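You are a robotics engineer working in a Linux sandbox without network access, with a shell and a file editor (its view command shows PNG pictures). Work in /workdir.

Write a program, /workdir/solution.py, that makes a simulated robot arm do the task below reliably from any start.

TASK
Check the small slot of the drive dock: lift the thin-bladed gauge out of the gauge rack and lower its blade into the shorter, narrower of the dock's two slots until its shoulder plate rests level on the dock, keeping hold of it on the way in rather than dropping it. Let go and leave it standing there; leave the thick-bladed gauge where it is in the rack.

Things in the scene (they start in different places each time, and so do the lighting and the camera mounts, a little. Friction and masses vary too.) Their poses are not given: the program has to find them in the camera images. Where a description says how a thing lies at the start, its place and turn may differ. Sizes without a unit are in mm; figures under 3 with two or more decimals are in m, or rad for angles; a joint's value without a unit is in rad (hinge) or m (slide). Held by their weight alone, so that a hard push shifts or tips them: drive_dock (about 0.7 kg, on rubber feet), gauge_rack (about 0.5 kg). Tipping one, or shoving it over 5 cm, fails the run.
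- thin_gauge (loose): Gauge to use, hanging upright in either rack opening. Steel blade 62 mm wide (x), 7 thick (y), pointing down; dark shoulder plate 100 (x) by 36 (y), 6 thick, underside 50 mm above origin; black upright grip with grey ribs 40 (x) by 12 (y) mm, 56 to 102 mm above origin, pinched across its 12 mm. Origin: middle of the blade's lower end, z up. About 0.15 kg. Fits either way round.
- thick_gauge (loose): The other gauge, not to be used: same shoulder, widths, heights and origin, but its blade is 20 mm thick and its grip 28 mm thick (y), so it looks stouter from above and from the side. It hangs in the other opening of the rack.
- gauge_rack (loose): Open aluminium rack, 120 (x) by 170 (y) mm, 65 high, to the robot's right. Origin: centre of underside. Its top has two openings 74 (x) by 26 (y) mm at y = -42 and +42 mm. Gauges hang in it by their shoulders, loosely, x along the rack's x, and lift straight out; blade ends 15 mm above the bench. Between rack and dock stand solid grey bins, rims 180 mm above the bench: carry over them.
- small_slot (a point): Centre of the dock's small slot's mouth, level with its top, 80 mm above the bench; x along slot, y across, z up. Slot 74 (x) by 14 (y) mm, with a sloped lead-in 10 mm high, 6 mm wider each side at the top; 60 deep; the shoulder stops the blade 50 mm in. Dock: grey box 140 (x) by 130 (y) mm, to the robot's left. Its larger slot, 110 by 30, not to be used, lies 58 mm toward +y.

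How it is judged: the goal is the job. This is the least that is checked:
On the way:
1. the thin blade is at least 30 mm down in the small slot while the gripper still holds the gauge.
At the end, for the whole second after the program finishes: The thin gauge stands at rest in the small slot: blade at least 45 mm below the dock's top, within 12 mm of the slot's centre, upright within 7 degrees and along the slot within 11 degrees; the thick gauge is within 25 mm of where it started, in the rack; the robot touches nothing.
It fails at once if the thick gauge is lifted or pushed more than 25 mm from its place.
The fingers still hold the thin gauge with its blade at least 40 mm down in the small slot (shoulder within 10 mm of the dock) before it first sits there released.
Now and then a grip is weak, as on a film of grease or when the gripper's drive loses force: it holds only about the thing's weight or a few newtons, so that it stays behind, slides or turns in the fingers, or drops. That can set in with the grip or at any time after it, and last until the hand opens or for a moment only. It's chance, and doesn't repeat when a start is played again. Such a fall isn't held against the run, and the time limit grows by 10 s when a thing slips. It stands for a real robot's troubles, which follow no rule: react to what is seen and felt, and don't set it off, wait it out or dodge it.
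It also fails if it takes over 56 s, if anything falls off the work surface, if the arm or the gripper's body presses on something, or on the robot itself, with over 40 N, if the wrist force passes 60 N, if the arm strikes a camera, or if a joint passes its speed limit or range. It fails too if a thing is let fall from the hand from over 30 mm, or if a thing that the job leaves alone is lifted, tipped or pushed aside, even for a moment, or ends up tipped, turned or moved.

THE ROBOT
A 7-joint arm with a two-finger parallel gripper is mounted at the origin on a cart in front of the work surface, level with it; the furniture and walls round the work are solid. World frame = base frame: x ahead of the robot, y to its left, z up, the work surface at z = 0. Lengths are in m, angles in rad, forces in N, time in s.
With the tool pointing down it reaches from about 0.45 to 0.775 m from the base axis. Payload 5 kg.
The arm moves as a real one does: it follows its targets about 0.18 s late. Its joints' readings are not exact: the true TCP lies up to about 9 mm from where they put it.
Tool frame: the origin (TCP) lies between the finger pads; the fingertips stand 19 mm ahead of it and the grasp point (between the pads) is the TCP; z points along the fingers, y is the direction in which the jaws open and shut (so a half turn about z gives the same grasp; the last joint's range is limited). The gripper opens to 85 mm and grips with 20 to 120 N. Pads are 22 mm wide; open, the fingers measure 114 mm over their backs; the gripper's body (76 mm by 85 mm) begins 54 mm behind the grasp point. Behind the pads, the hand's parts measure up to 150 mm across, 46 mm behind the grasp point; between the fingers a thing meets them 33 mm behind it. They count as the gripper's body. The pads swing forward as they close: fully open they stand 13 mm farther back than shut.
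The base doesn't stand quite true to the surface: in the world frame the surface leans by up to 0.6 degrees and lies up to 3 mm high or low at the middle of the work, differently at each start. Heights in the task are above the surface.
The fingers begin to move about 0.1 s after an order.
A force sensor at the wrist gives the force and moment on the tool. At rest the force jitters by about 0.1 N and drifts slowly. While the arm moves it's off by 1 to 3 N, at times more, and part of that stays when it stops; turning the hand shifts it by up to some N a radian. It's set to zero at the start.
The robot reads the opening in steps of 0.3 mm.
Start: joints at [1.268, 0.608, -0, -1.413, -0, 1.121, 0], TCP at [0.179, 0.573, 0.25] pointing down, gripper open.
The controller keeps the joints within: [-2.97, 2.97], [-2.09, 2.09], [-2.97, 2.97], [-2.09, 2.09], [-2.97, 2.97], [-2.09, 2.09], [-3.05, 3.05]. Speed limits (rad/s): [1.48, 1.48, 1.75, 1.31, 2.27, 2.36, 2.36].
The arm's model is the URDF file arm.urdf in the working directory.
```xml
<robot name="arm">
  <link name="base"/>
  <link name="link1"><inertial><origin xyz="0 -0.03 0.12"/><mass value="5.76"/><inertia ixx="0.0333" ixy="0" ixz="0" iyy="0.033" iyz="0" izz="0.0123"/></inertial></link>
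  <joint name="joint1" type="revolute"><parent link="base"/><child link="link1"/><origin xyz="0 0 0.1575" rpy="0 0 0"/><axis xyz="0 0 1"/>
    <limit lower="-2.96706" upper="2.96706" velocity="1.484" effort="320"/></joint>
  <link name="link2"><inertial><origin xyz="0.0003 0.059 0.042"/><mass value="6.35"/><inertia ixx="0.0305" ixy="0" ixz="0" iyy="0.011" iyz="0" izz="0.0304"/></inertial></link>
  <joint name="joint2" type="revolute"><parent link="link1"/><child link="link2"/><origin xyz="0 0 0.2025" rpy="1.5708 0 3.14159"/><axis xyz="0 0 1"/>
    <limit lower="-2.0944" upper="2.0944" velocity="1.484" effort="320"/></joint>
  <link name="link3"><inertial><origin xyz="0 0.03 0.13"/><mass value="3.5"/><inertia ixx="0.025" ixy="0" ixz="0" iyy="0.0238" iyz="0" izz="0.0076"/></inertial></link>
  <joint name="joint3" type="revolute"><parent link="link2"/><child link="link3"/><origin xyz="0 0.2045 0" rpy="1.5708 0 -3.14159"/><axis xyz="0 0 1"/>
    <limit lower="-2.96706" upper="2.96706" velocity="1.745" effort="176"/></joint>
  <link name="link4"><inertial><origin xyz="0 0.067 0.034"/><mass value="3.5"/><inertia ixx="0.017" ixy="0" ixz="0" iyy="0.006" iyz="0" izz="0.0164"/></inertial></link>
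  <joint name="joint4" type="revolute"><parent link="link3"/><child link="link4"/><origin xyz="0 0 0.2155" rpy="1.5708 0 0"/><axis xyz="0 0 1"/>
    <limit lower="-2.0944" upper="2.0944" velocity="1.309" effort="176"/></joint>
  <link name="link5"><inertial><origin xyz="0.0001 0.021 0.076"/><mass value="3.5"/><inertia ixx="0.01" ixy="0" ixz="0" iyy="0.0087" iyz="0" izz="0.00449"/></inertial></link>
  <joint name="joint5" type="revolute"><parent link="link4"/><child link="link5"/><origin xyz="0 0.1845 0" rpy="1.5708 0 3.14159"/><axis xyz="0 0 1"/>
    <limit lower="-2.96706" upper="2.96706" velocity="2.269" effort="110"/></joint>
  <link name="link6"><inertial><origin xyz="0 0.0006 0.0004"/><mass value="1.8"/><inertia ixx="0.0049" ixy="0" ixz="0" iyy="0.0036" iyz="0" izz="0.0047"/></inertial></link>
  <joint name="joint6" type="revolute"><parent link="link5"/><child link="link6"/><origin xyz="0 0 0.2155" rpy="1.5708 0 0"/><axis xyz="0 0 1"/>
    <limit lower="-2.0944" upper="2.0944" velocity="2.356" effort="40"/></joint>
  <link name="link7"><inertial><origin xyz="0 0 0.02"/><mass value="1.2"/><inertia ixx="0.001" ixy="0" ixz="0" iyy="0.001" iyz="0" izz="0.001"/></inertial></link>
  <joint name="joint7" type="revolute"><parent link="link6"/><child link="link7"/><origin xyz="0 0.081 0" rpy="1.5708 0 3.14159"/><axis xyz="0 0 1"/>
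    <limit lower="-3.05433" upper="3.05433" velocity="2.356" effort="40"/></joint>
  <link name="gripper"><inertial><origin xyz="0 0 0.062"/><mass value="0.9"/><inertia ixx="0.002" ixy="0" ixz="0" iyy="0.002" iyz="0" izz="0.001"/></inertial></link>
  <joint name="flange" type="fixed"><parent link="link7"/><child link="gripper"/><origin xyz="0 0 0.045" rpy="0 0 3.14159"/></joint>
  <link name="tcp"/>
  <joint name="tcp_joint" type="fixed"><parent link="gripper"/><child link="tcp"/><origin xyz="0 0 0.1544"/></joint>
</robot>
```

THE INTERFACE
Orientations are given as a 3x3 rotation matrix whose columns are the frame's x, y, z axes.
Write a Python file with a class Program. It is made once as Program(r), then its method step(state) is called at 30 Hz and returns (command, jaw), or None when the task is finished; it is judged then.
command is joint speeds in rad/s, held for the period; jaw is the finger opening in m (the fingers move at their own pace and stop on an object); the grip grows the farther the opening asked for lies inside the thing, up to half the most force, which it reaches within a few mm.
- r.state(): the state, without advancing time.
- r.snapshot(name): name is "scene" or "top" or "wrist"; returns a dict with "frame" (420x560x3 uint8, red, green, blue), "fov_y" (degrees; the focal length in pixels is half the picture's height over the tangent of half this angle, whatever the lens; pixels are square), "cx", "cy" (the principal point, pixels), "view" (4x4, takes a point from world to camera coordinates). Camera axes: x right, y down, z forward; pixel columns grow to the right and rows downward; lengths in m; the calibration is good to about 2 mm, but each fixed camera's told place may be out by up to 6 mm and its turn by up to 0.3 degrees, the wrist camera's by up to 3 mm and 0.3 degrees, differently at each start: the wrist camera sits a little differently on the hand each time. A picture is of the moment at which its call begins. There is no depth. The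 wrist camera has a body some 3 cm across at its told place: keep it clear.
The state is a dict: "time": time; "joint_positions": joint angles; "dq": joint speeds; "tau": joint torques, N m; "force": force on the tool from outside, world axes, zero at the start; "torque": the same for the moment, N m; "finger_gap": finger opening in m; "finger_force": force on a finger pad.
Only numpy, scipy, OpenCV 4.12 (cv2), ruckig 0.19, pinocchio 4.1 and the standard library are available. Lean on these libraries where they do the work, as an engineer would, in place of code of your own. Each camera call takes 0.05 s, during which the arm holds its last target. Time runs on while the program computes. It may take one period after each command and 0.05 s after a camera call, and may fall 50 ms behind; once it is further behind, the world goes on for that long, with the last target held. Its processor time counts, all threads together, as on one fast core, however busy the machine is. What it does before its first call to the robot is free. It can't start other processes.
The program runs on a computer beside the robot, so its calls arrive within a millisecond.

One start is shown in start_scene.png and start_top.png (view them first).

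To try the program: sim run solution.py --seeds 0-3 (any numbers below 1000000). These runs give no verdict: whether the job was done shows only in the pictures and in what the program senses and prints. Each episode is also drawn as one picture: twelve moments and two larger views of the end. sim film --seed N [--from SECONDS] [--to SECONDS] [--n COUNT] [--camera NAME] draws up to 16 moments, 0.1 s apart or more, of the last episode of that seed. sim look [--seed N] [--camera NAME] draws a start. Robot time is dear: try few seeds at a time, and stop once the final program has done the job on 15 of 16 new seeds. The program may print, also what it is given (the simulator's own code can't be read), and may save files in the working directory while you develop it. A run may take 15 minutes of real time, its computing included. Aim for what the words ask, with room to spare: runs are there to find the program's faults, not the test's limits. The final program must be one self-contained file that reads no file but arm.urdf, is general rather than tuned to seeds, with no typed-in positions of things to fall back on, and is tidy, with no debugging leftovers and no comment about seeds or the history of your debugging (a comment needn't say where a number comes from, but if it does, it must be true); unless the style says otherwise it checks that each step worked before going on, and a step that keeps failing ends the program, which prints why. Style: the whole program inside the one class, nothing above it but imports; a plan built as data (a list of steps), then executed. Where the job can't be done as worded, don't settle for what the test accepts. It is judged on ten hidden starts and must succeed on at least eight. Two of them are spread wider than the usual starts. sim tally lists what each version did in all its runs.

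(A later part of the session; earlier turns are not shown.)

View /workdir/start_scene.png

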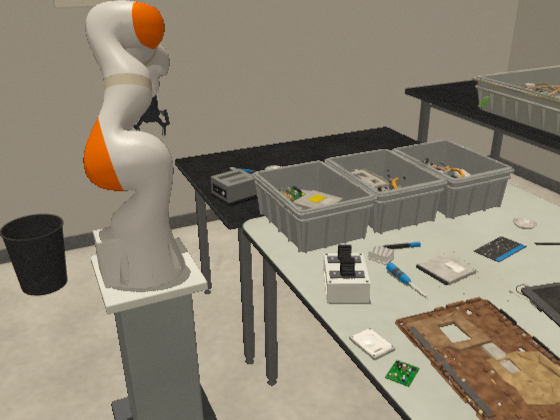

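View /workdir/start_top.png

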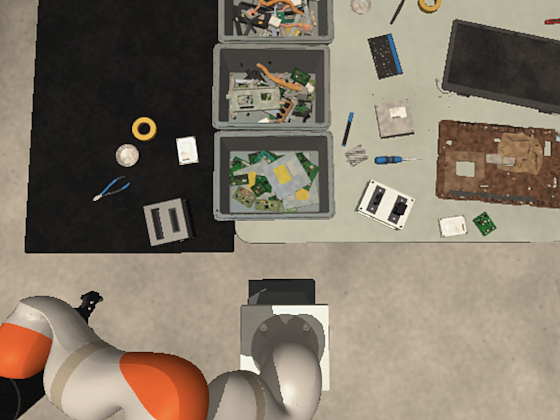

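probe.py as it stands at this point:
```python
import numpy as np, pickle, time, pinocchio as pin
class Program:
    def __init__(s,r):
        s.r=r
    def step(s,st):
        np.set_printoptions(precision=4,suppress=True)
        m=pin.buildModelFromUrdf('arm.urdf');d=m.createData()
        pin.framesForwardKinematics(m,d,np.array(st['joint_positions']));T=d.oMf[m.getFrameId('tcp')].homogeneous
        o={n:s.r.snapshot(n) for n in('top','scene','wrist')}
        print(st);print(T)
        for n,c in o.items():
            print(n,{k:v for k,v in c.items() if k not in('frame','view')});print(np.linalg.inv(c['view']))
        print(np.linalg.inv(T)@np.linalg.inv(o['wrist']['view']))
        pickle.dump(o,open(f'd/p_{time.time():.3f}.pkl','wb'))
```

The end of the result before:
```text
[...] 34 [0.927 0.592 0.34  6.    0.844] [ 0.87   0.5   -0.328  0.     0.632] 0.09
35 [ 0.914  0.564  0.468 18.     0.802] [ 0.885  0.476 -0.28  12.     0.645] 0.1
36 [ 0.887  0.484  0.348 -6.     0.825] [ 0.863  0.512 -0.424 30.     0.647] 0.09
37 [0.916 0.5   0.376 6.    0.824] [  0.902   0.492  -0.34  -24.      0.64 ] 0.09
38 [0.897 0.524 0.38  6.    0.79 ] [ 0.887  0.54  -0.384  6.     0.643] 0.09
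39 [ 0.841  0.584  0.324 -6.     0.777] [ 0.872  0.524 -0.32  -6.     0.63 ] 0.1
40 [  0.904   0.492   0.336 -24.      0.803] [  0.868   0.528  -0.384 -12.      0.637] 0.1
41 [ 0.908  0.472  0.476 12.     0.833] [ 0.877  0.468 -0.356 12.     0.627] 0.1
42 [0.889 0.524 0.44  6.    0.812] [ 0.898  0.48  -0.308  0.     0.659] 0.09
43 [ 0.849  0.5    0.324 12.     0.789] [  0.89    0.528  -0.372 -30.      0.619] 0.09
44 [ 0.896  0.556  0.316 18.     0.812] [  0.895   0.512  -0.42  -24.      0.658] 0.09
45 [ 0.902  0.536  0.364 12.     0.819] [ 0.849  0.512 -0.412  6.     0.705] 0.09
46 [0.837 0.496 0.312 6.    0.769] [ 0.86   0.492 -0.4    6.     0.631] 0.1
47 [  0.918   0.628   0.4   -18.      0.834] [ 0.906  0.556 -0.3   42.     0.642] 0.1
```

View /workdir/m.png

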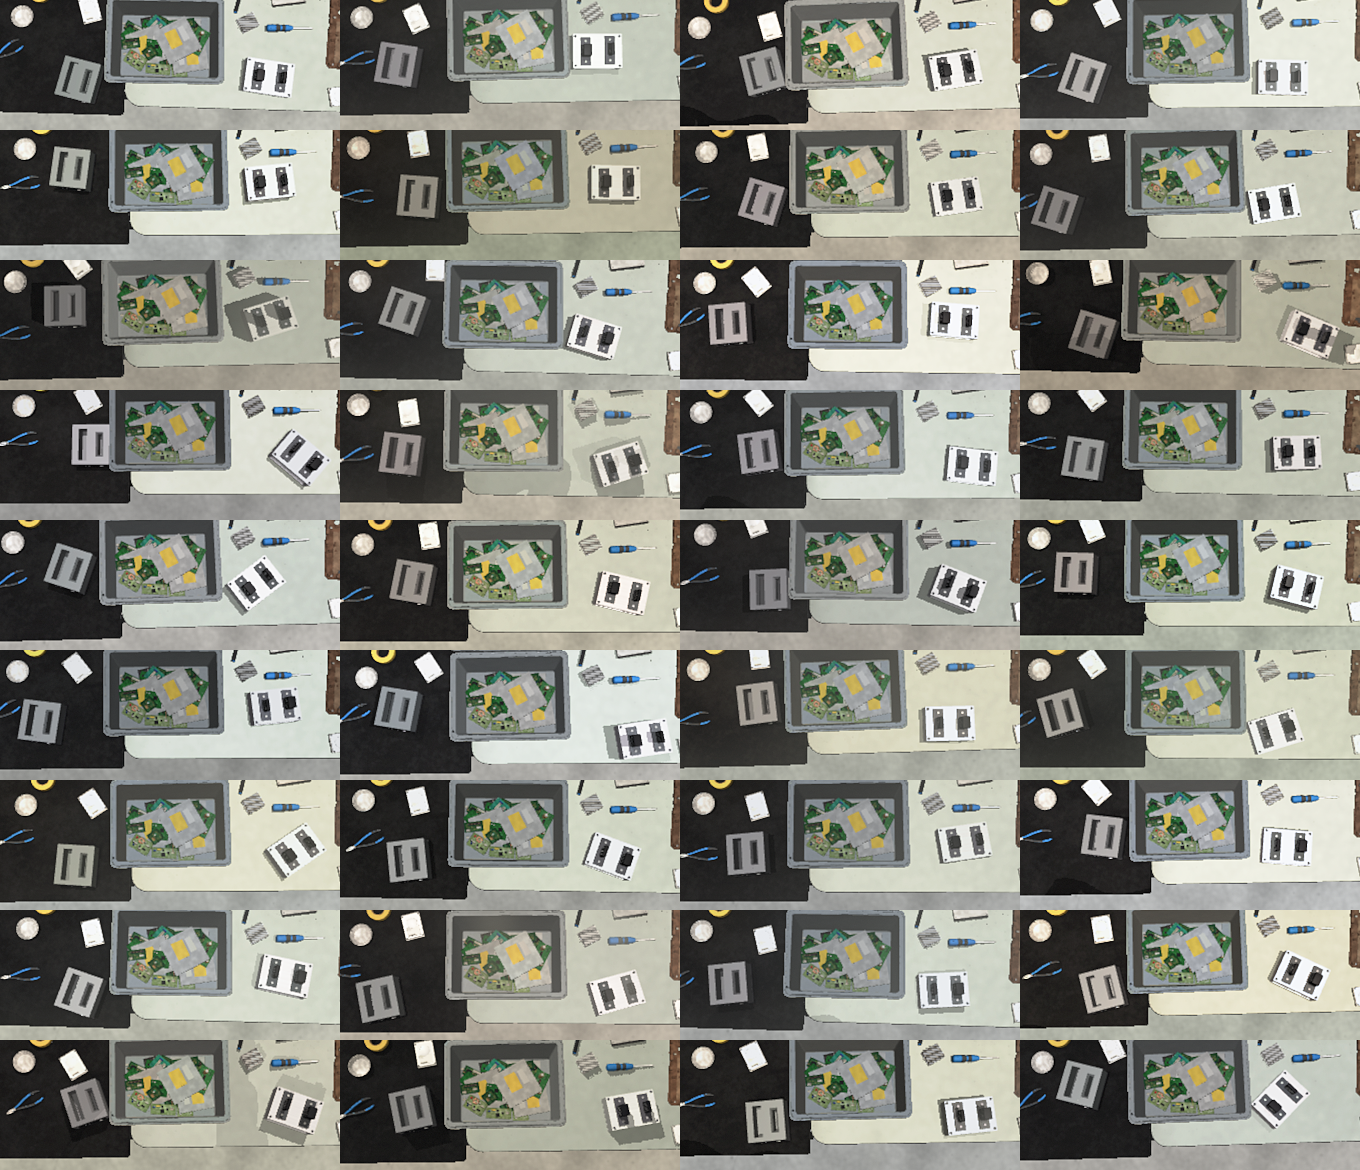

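```bash
cd /workdir; cat > probe.py <<'E'
import numpy as np, pickle, time, pinocchio as pin, cv2, ruckig
class Program:
    def __init__(s,r):
        cv2.setNumThreads(1)
        s.r=r;s.m=pin.buildModelFromUrdf('arm.urdf');s.d=s.m.createData();s.f=s.m.getFrameId('tcp')
        s.st=r.state();s.q=np.array(s.st['joint_positions']);T=s.fk(s.q)
        s.p=np.r_[T[:3,3],np.arctan2(T[1,0],T[0,0])];s.jaw=.085;s.g=s.run();s.o={};s.log=[]
    def fk(s,q):
        pin.framesForwardKinematics(s.m,s.d,q);return s.d.oMf[s.f].homogeneous.copy()
    def ik(s,p):
        R=pin.rpy.rpyToMatrix(np.pi,0,p[3]);q=s.q.copy();a=[0,1,3,4,5,6]
        for _ in range(3):
            T=s.fk(q);e=np.r_[p[:3]-T[:3,3],pin.log3(R@T[:3,:3].T)]
            J=pin.computeFrameJacobian(s.m,s.d,q,s.f,pin.LOCAL_WORLD_ALIGNED);q[a]+=np.linalg.solve(J[:,a],e)
        return q
    def move(s,p):
        i=ruckig.InputParameter(4);i.current_position=list(s.p);i.target_position=list(p);i.max_velocity=[.45,.45,.3,1.2];i.max_acceleration=[1,1,1,3];i.max_jerk=[6,6,6,20];i.synchronization=ruckig.Synchronization.Phase
        t=ruckig.Trajectory(4);ruckig.Ruckig(4).calculate(i,t)
        for k in range(1,int(t.duration*30)+2):
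            s.p=np.array(t.at_time(min(k/30,t.duration))[0]);q=s.ik(s.p);v=(q-s.q)*30;s.q=q;yield v
        for k in range(14): yield np.zeros(7)
    def snap(s,n):
        c=s.r.snapshot('wrist');c['T']=s.fk(s.st['joint_positions']);s.o[n]=c
        print(n,c['T'][:3,3]-s.p[:3],(np.linalg.inv(c['view']@c['T']))[:3,3])
    def find(s,c,z,y0,rects,angs):
        res=.004;f=210/np.tan(np.radians(c['fov_y'])/2);K=np.array([[f,0,c['cx']],[0,f,c['cy']],[0,0,1]])
        H=K@c['view'][:3]@np.array([[res,0,.2],[0,res,y0],[0,0,z],[0,0,1]])
        img=cv2.warpPerspective(c['frame'].mean(2).astype('f'),H,(190,200),flags=cv2.WARP_INVERSE_MAP|cv2.INTER_LINEAR);best=[]
        g=(np.arange(57*2)-56.5)*res/2;X,Y=np.meshgrid(g,g)
        for a in angs:
            u=np.cos(a)*X+np.sin(a)*Y;v=-np.sin(a)*X+np.cos(a)*Y
            t=np.zeros(X.shape,'f');m=t.copy()
            for y,w,h,val in rects:
                k=(abs(u)<w/2)&(abs(v-y)<h/2);t[k]=val;m[k]=1
            t=cv2.resize(t,(57,57),interpolation=cv2.INTER_AREA);m=(cv2.resize(m,(57,57),interpolation=cv2.INTER_AREA)>.99).astype('f')
            n=m.sum();t=(t-(t*m).sum()/n)*m;t/=np.linalg.norm(t)
            cc=lambda a,b:cv2.matchTemplate(a,b,cv2.TM_CCORR)
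            sc=cc(img,t)/np.sqrt(np.maximum(cc(img*img,m)-cc(img,m)**2/n,0)+n*25)
            _,sc,_,l=cv2.minMaxLoc(sc);best.append((sc,.2+(l[0]+28)*res,y0+(l[1]+28)*res,a))
        return max(best)
    def run(s):
        c=s.o['top']=s.r.snapshot('top');s.o['scene']=s.r.snapshot('scene')
        D=s.find(c,.08,0,[(0,.16,.15,0),(0,.14,.13,1),(-.03,.086,.026,.3),(.028,.11,.03,.3)],np.radians(np.arange(-180,180,6)))
        R=s.find(c,.071,-.8,[(0,.12,.17,1),(-.042,.1,.036,.3),(.042,.1,.036,.3),(-.042,.04,.024,0),(.042,.04,.024,0)],np.radians(np.arange(-90,90,6)))
        s.o['D']=D;s.o['R']=R;print(D,R)
        for n,(_,x,y,a) in (('dock',D),('rack',R)):
            yield from s.move([x-.03*np.cos(a),y-.03*np.sin(a),.235,a]);s.snap(n+'0')
            yield from s.move([x-.08*np.cos(a),y-.08*np.sin(a),.235,a]);s.snap(n+'1')
        s.jaw=.012
        for k in range(30): yield np.zeros(7)
        s.snap('shut')
        s.o['log']=s.log
        pickle.dump(s.o,open(f'd/h_{time.time():.3f}.pkl','wb'))
    def step(s,st):
        np.set_printoptions(precision=4,suppress=True)
        s.st=st;s.log.append((st,s.q.copy()));v=next(s.g,None)
        return None if v is None else (v,s.jaw)
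E
for s in 20 24 35; do sim run probe.py --seeds $s; done
python3 -c "
import cv2,numpy as np,pickle,glob
cv2.imwrite('m.png',np.vstack([np.hstack([pickle.load(open(f,'rb'))[k]['frame'][...,::-1] for f in sorted(glob.glob('d/h_*'))]) for k in ('dock0','dock1','rack0','shut')]))"
```

View /workdir/m.png

```text
seed 20: ran (9.81 s, 0.06 s of it while the program computed)
  peaks (forces smoothed over 0.04 s; joint_speed as a share of its limit): {'wrist_N': 2.16, 'joint_speed': 0.59}
  printed:
    (0.787906289100647, 0.5960000000000001, 0.38, np.float64(0.0)) (0.7352834343910217, 0.54, -0.35600000000000004, np.float64(0.3141592653589793))
    dock0 [-0.0001  0.0001  0.    ] [ 0.0837  0.0185 -0.1231]
    dock1 [0.0001 0.     0.    ] [ 0.0837  0.0185 -0.1231]
    rack0 [-0.      0.0001  0.    ] [ 0.0837  0.0185 -0.1231]
    rack1 [0.0001 0.     0.    ] [ 0.0837  0.0185 -0.1231]
    shut [-0. -0.  0.] [ 0.0837  0.0185 -0.1231]
seed 20 drawn, picture: /workdir/pics/film_2_20.png
1 run
seed 24: ran (9.71 s, 0.06 s of it while the program computed)
  peaks (forces smoothed over 0.04 s; joint_speed as a share of its limit): {'wrist_N': 2.02, 'joint_speed': 0.64}
  printed:
    (0.8173651099205017, 0.544, 0.324, np.float64(0.0)) (0.9003334641456604, 0.504, -0.41600000000000004, np.float64(-0.7330382858376184))
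    dock0 [-0.0001  0.     -0.    ] [ 0.0837  0.0185 -0.1231]
    dock1 [0. 0. 0.] [ 0.0837  0.0185 -0.1231]
    rack0 [ 0.      0.0001 -0.    ] [ 0.0837  0.0185 -0.1231]
    rack1 [ 0. -0.  0.] [ 0.0837  0.0185 -0.1231]
    shut [-0.  0.  0.] [ 0.0837  0.0185 -0.1231]
seed 24 drawn, picture: /workdir/pics/film_3_24.png
1 run
seed 35: ran (9.47 s, 0.06 s of it while the program computed)
  peaks (forces smoothed over 0.04 s; joint_speed as a share of its limit): {'wrist_N': 2.05, 'joint_speed': 0.66}
  printed:
    (0.9053046107292175, 0.532, 0.47600000000000003, np.float64(0.3141592653589793)) (0.8994435667991638, 0.47600000000000003, -0.28, np.float64(0.3141592653589793))
    dock0 [-0.  0.  0.] [ 0.0837  0.0185 -0.1231]
    dock1 [-0.  0.  0.] [ 0.0837  0.0185 -0.1231]
    rack0 [-0.      0.0001 -0.    ] [ 0.0837  0.0185 -0.1231]
    rack1 [ 0.  0. -0.] [ 0.0837  0.0185 -0.1231]
    shut [0. 0. 0.] [ 0.0837  0.0185 -0.1231]
seed 35 drawn, picture: /workdir/pics/film_4_35.png
1 run
```

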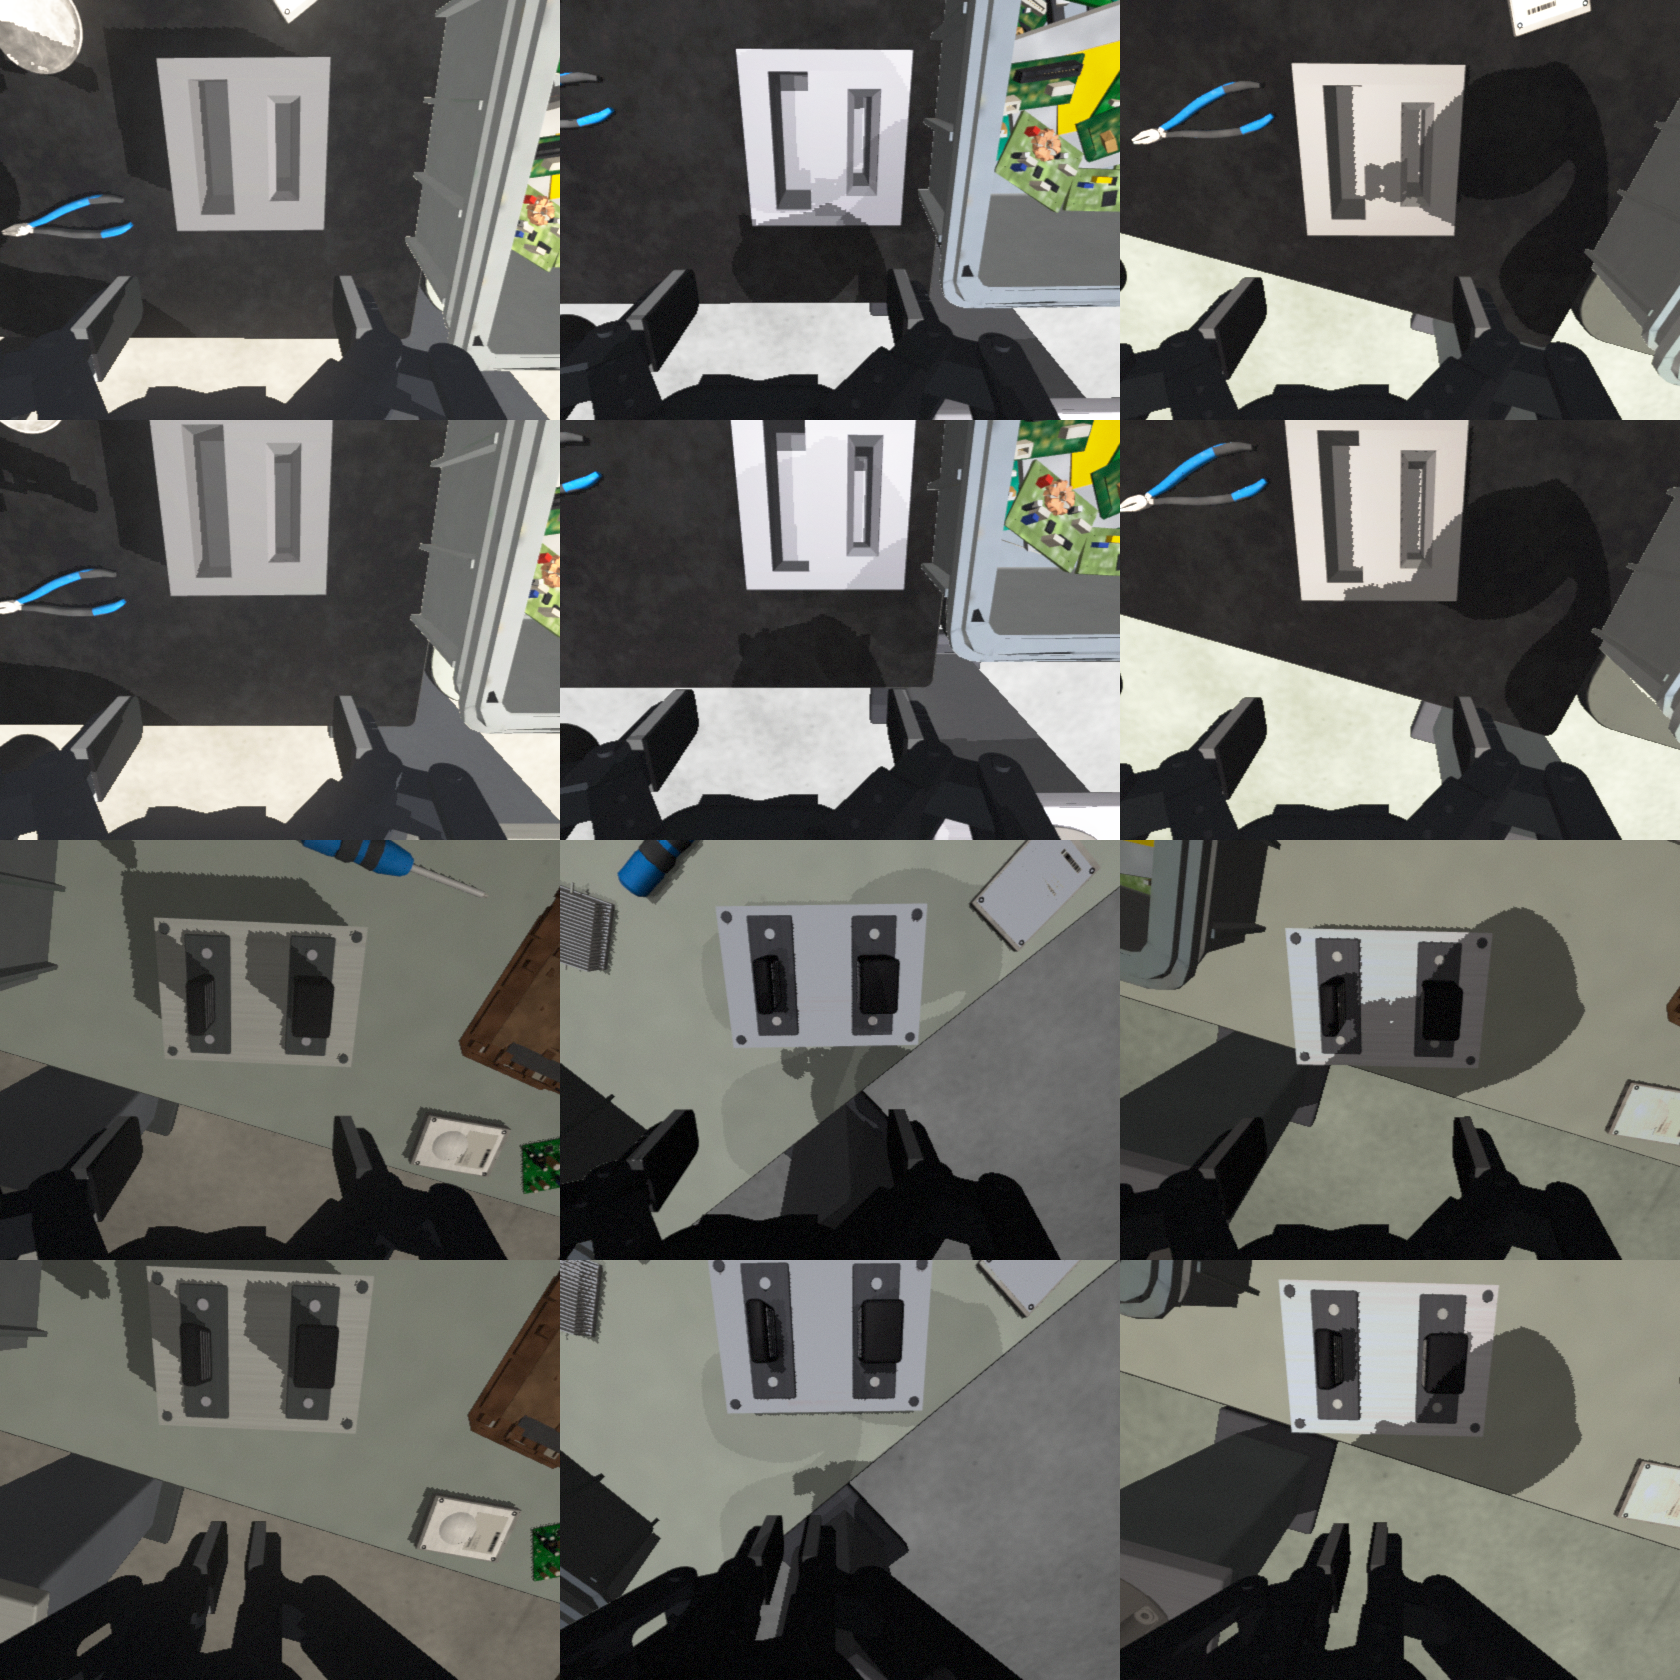

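```bash
cd /workdir; cat > v.py <<'E'
import cv2,numpy as np,pickle,glob,time,pinocchio as pin
from scipy.optimize import least_squares
from scipy.ndimage import map_coordinates
np.set_printoptions(suppress=True,linewidth=200,precision=4)
def prep(c):
    f=210/np.tan(np.radians(c['fov_y'])/2);K=np.array([[f,0,c['cx']],[0,f,c['cy']],[0,0,1]])
    c['P']=K@c['view'][:3];c['log']=np.log(cv2.GaussianBlur(c['frame'].mean(2).astype('f'),(0,0),.7)+8);return c
def T(p):
    M=np.eye(4);M[:3,:3]=pin.rpy.rpyToMatrix(p[5],p[4],p[3]);M[:3,3]=p[:3];return M
def proj(c,p,X):
    P=c['P']@T(p);h=X@P[:,:3].T+P[:,3];return h[...,:2]/h[...,2:]
def rect(w,h,z,sign,y=0,step=.005):
    o=[]
    for s in(-1,1):
        o+=[(x,y+s*h/2,z,0,s*sign,0) for x in np.linspace(-w/2+.004,w/2-.004,int(w/step))]
        o+=[(s*w/2,y+v,z,s*sign,0,0) for v in np.linspace(-h/2+.004,h/2-.004,int(h/step))]
    return np.array(o)
def samp(c,uv): return map_coordinates(c['log'],[uv[...,1],uv[...,0]],order=1,mode='nearest')
def pn(c,p,E):
    uv=proj(c,p,E[:,:3]);t=proj(c,p,E[:,:3]+1e-3*np.cross(E[:,3:],[0,0,1]))-uv;n=np.c_[t[:,1],-t[:,0]];n/=np.linalg.norm(n,axis=1)[:,None]
    return uv,n
def search(c,p,E,r,ra):
    best=(-9,);g=np.arange(-r,r+1e-6,.002);D=np.array([(x,y,0) for x in g for y in g])
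    for a in np.arange(-ra,ra+1e-6,.03):
        q=p+[0,0,0,a,0,0];_,n=pn(c,q,E);uv=proj(c,q,E[None,:,:3]+D[:,None])
        s=np.clip((samp(c,uv+2*n)-samp(c,uv-2*n))/.25,-1,1).mean(1);k=s.argmax()
        if s[k]>best[0]: q[:3]+=T(q)[:3,:3]@D[k];best=(s[k],q)
    return best
def fit(c,p,E,free):
    p=p.copy()
    for R in(5,3,2):
        uv,n=pn(c,p,E);o=np.arange(-R,R+.01,.25);U=uv[:,None]+o[None,:,None]*n[:,None]
        a,b=samp(c,U+.75*n[:,None]),samp(c,U-.75*n[:,None]);G=np.exp(a)-np.exp(b);k=G.argmax(1);i=np.arange(len(k));ok=((a-b)[i,k]>.08)&(abs(o[k])<R);tg=U[i,k]
        def res(x):
            q=p.copy();q[free]=x;return ((proj(c,q,E[:,:3])-tg)*n).sum(1)[ok]
        r=least_squares(res,p[free],loss='cauchy',f_scale=.5,x_scale='jac');p[free]=r.x
    return p,(abs(r.fun)<1).sum()/len(E),np.median(abs(r.fun))
def rectify(c,p,z):
    H=c['P']@T(p)@np.array([[.00033333,0,-.09],[0,.00033333,-.09],[0,0,z],[0,0,1]])
    return cv2.warpPerspective((255*(c['frame'][...,::-1]/255)**.6).astype('uint8'),H,(540,540),flags=cv2.WARP_INVERSE_MAP|cv2.INTER_CUBIC)
if __name__=='__main__':
  out=[]
  for f in sorted(glob.glob('d/h_*')):
    o=pickle.load(open(f,'rb'));col=[];print(o['dock0']['fov_y'],o['dock0']['cx'],o['dock0']['cy'])
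    for k in('top','dock0','dock1'):
        c=prep(o[k]);_,x,y,a=o['D'];E=rect(.14,.13,0,-1);t=time.time()
        s,p=search(c,np.array([x,y,.08,a,0,0]),E,.024,.09);r=fit(c,p,E,[0,1,2,3] if k!='top' else [0,1,3]);print(k,round(s,2),r,fit(c,p,E,[0,1,2,3,4,5])[0],round(time.time()-t,2))
        if k=='dock0':col.append(rectify(c,r[0],0))
    for k in('rack0','rack1'):
        c=prep(o[k]);_,x,y,a=o['R'];E=np.r_[rect(.1,.036,0,1,.042),rect(.1,.036,0,1,-.042)]
        s,p=search(c,np.array([x,y,.071,a,0,0]),E,.024,.09)
        for sd in(1,-1):
            q=p.copy();q[:3]+=T(p)[:3,1]*.042*sd;E=rect(.1,.036,0,1,step=.003);s,q=search(c,q,E,.01,.12)
            r=fit(c,q,E,[0,1,2,3]);print(k,sd,round(s,2),r)
            if k=='rack0' and sd==1:col.append(rectify(c,r[0],0))
    out.append(np.vstack(col))
  cv2.imwrite('m.png',np.hstack(out))
  L=o['log']
  for st,q in L[:60:3]+L[-32::2]: print(round(st['time'],2),q[0].round(4),st['joint_positions'][0].round(4),st['force'],st['finger_gap'],st['finger_force'])
E
python3 v.py
```

View /workdir/m.png

```text
64.20264469987431 280.7488563643405 209.57748307416864
top 1.0 (array([0.5958, 0.3677, 0.08  , 0.0141, 0.    , 0.    ]), np.float64(0.6944444444444444), np.float64(0.23583994787072077)) [0.582  0.3504 0.1743 0.08   0.2189 0.1879] 0.06
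dock0 1.0 (array([0.6069, 0.3891, 0.0836, 0.0072, 0.    , 0.    ]), np.float64(1.0), np.float64(0.2322935069010354)) [ 0.6067  0.389   0.0839  0.0065 -0.0155  0.0012] 0.05
dock1 0.76 (array([0.607 , 0.3893, 0.084 , 0.0074, 0.    , 0.    ]), np.float64(0.75), np.float64(0.2040460186175566)) [ 0.6069  0.3894  0.0844  0.0074 -0.0083 -0.0094] 0.06
rack0 1 0.98 (array([ 0.5345, -0.3153,  0.0849,  0.2699,  0.    ,  0.    ]), np.float64(0.8181818181818182), np.float64(0.1890390720239467))
rack0 -1 0.85 (array([ 0.5581, -0.3938,  0.084 ,  0.2695,  0.    ,  0.    ]), np.float64(0.75), np.float64(0.3015023291698317))
rack1 1 0.96 (array([ 0.5328, -0.3163,  0.0842,  0.27  ,  0.    ,  0.    ]), np.float64(0.7272727272727273), np.float64(0.23875752009634327))
rack1 -1 0.83 (array([ 0.5568, -0.395 ,  0.0824,  0.2689,  0.    ,  0.    ]), np.float64(0.7272727272727273), np.float64(0.27555985453754817))
64.20264469987431 280.7488563643405 209.57748307416864
top 1.0 (array([0.5435, 0.3223, 0.08  , 0.0038, 0.    , 0.    ]), np.float64(0.9814814814814815), np.float64(0.004747689017076718)) [ 0.5432  0.3218  0.0824  0.0029 -0.0049 -0.004 ] 0.05
dock0 1.0 (array([ 0.5603,  0.3179,  0.0853, -0.0038,  0.    ,  0.    ]), np.float64(1.0), np.float64(0.2620626281965597)) [ 0.5599  0.3177  0.0857 -0.0044 -0.0226  0.0131] 0.05
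dock1 0.74 (array([ 0.5605,  0.3181,  0.0864, -0.0018,  0.    ,  0.    ]), np.float64(0.7314814814814815), np.float64(0.16335613519046793)) [ 0.5602  0.3178  0.0863 -0.0046 -0.0132  0.0204] 0.07
rack0 1 1.0 (array([ 0.5434, -0.401 ,  0.0718, -0.7166,  0.    ,  0.    ]), np.float64(1.0), np.float64(0.2526982643995447))
rack0 -1 0.98 (array([ 0.4878, -0.4629,  0.0701, -0.7168,  0.    ,  0.    ]), np.float64(0.8295454545454546), np.float64(0.24069302142265694))
rack1 1 1.0 (array([ 0.5433, -0.4011,  0.073 , -0.7181,  0.    ,  0.    ]), np.float64(1.0), np.float64(0.24384968240167226))
rack1 -1 0.94 (array([ 0.4878, -0.4629,  0.0712, -0.7215,  0.    ,  0.    ]), np.float64(0.8409090909090909), np.float64(0.022070826996898964))
64.20264469987431 280.7488563643405 209.57748307416864
top 1.0 (array([0.5309, 0.4779, 0.08  , 0.3119, 0.    , 0.    ]), np.float64(1.0), np.float64(0.2408912078651748)) [0.5298 0.4738 0.0919 0.3131 0.0027 0.0087] 0.05
dock0 0.96 (array([0.5384, 0.477 , 0.0844, 0.3065, 0.    , 0.    ]), np.float64(1.0), np.float64(0.234866100446635)) [ 0.5383  0.4766  0.0846  0.3054 -0.016   0.0205] 0.05
dock1 0.72 (array([0.5386, 0.4773, 0.0853, 0.3066, 0.    , 0.    ]), np.float64(0.7592592592592593), np.float64(0.23146872893978815)) [ 0.5385  0.4771  0.0853  0.3052 -0.0086  0.0057] 0.05
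rack0 1 1.0 (array([ 0.4676, -0.2471,  0.0721,  0.2909,  0.    ,  0.    ]), np.float64(0.9772727272727273), np.float64(0.2265361740353003))
rack0 -1 0.94 (array([ 0.4903, -0.3272,  0.0712,  0.2904,  0.    ,  0.    ]), np.float64(0.8977272727272727), np.float64(0.23836402158057204))
rack1 1 1.0 (array([ 0.4671, -0.2479,  0.0722,  0.2933,  0.    ,  0.    ]), np.float64(0.9545454545454546), np.float64(0.28538607779268566))
rack1 -1 0.94 (array([ 0.4899, -0.3279,  0.0718,  0.2895,  0.    ,  0.    ]), np.float64(0.8522727272727273), np.float64(0.219134283970331))
0.0 1.268 1.268 [0. 0. 0.] 0.08539999999999999 0.0
0.26 1.2659 1.2679 [ 0.0776  0.0325 -0.0234] 0.08539999999999999 0.0
0.36 1.2516 1.2666 [-0.905   1.0798  0.7863] 0.08509499999999999 0.0
0.46 1.2198 1.258 [-1.4656  0.8469 -0.4321] 0.08509499999999999 0.0
0.56 1.1719 1.2364 [-1.3999  0.0921 -0.7055] 0.08509499999999999 0.0
0.66 1.1095 1.1995 [-2.416   0.8964  0.7334] 0.08509499999999999 0.0
0.76 1.0397 1.1479 [-2.3233  1.0982  2.5481] 0.08509499999999999 0.0
0.86 0.9714 1.0855 [-0.7679 -0.3148 -0.4007] 0.08509499999999999 0.0
0.96 0.9068 1.019 [-1.3815  0.9952 -2.3298] 0.08509499999999999 0.0
1.06 0.8502 0.9534 [-1.2906  1.1518  1.415 ] 0.08509499999999999 0.0
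1.16 0.8061 0.8928 [ 1.3886  2.9814 -0.0323] 0.08509499999999999 0.0
1.26 0.7739 0.8414 [ 3.446  -1.7365 -0.9437] 0.08509499999999999 0.0
1.36 0.7538 0.8012 [ 1.3644  1.1199 -0.9647] 0.08509499999999999 0.0
1.46 0.7478 0.7728 [1.12   0.3211 1.1886] 0.08509499999999999 0.0
1.56 0.7476 0.7571 [ 1.0517 -0.1755 -0.122 ] 0.08509499999999999 0.0
1.66 0.7476 0.7508 [0.3433 0.2747 0.0536] 0.08509499999999999 0.0
1.76 0.7476 0.7487 [-0.1001  0.1143 -0.042 ] 0.08509499999999999 0.0
1.86 0.7476 0.7479 [-0.0275  0.0516 -0.2551] 0.08509499999999999 0.0
1.96 0.7476 0.7477 [-0.4753  0.1949 -0.168 ] 0.08509499999999999 0.0
2.11 0.7478 0.7476 [-0.3421  0.1622 -0.0922] 0.08509499999999999 0.0
7.04 -0.6511 -0.651 [-0.2318  0.347   0.0316] 0.08509499999999999 0.0
7.16 -0.6511 -0.6511 [-0.2832  0.4383  0.1003] 0.08509499999999999 0.0
7.22 -0.6511 -0.651 [-0.1355  0.3201 -0.1186] 0.08509499999999999 0.0
7.29 -0.6511 -0.651 [-0.1919  0.345   0.0089] 0.077165 0.0
7.36 -0.6511 -0.6511 [-0.1404  0.6404 -0.1025] 0.06801499999999999 0.0
7.42 -0.6511 -0.6511 [-0.0073  0.275  -0.1084] 0.05856 0.0
7.49 -0.6511 -0.651 [-0.0628  0.3431 -0.0913] 0.048494999999999996 0.0
7.56 -0.6511 -0.651 [0.0071 0.3444 0.0207] 0.038125 0.0
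7.62 -0.6511 -0.6511 [-0.0986  0.0937 -0.1218] 0.027755 0.0
7.69 -0.6511 -0.651 [-0.1719  0.3822 -0.1474] 0.017079999999999998 0.0
7.76 -0.6511 -0.6511 [-0.0682  0.3353 -0.0608] 0.012199999999999999 0.0
7.83 -0.6511 -0.6511 [-0.2181  0.5504  0.0366] 0.011895 0.0
7.89 -0.6511 -0.6511 [-0.2169  0.4167  0.0633] 0.011895 0.0
7.96 -0.6511 -0.6511 [-0.1839  0.3998 -0.0244] 0.011895 0.0
8.03 -0.6511 -0.6511 [-0.1823  0.4697 -0.1964] 0.011895 0.0
8.09 -0.6511 -0.6511 [-0.1264  0.3409 -0.0565] 0.011895 0.0
```

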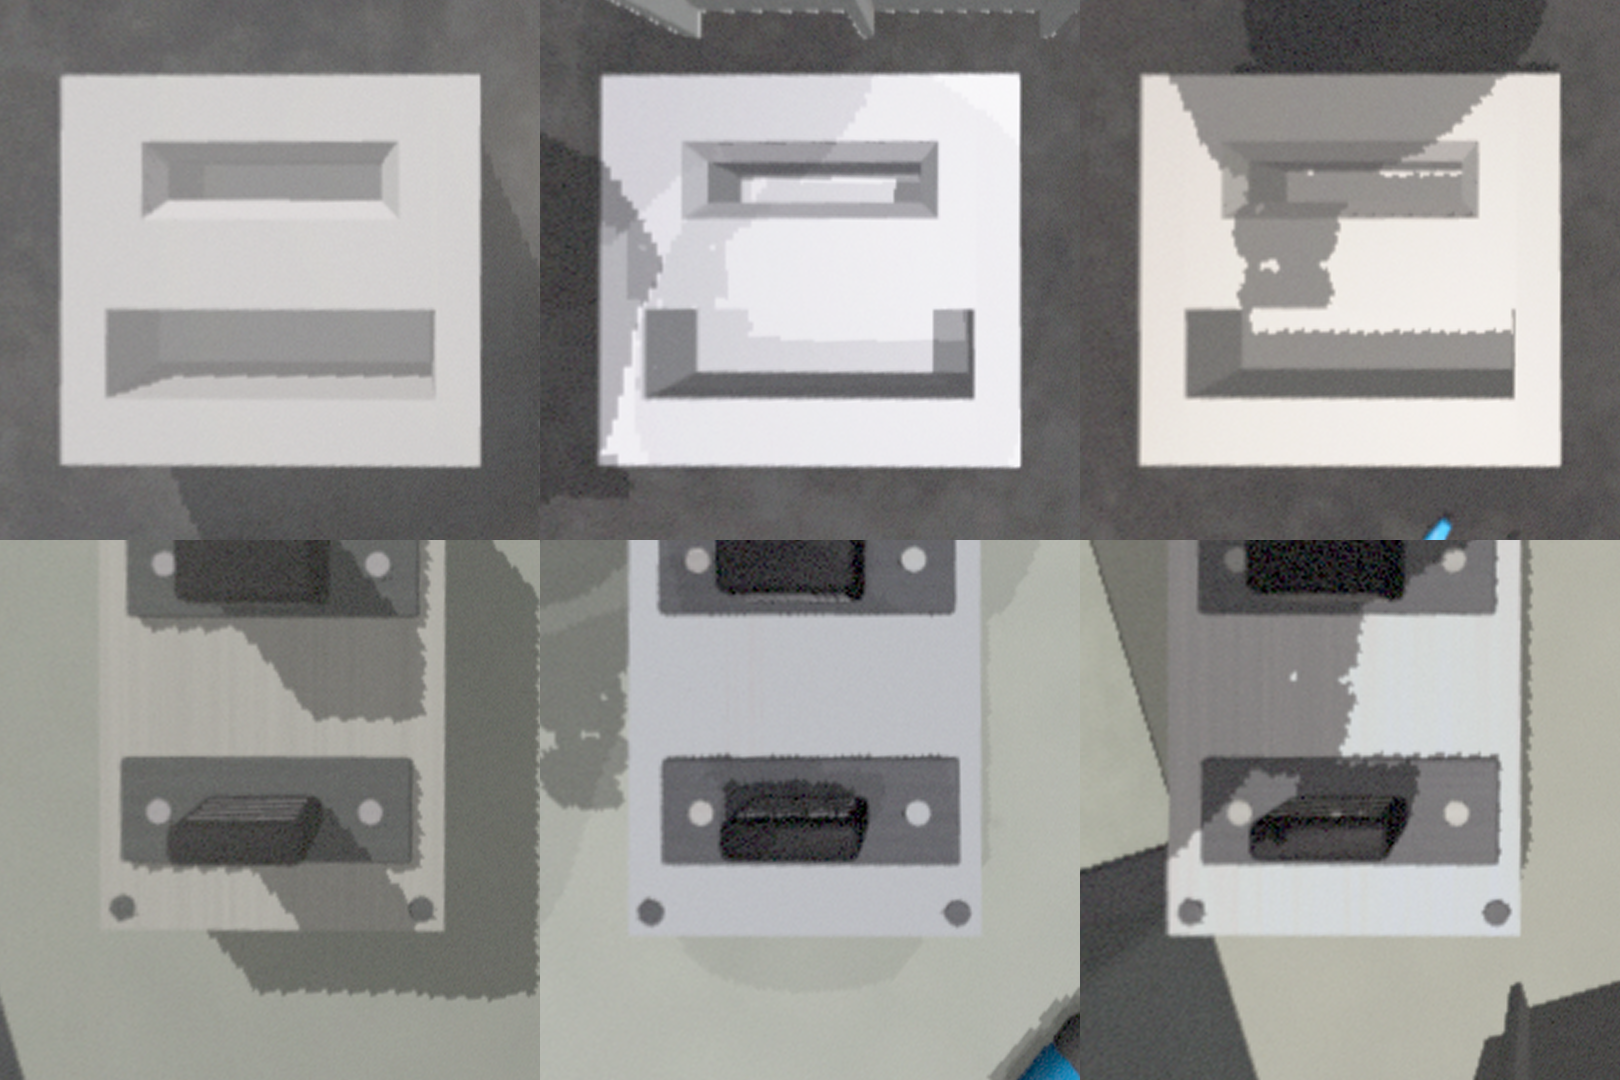

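```bash
cd /workdir; cat > t3.py <<'E'
from v import *
out=[]
for f in sorted(glob.glob('d/h_*')):
    o=pickle.load(open(f,'rb'));col=[]
    for k,z in(('top',.18),('dock0',.185)):
        c=prep(o[k]);H=c['P']@np.array([[0,-.001,.8],[-.001,0,.45],[0,0,z],[0,0,1]])
        im=cv2.warpPerspective(c['frame'][...,::-1].copy(),H,(800,400),flags=cv2.WARP_INVERSE_MAP|cv2.INTER_CUBIC)
        for y in range(0,800,50): cv2.line(im,(y,0),(y,12),(0,0,255));cv2.putText(im,str(450-y),(y,24),0,.35,(0,0,255))
        col.append(im)
    out.append(np.hstack(col))
cv2.imwrite('m.png',np.vstack(out))
E
python3 t3.py
```

View /workdir/m.png

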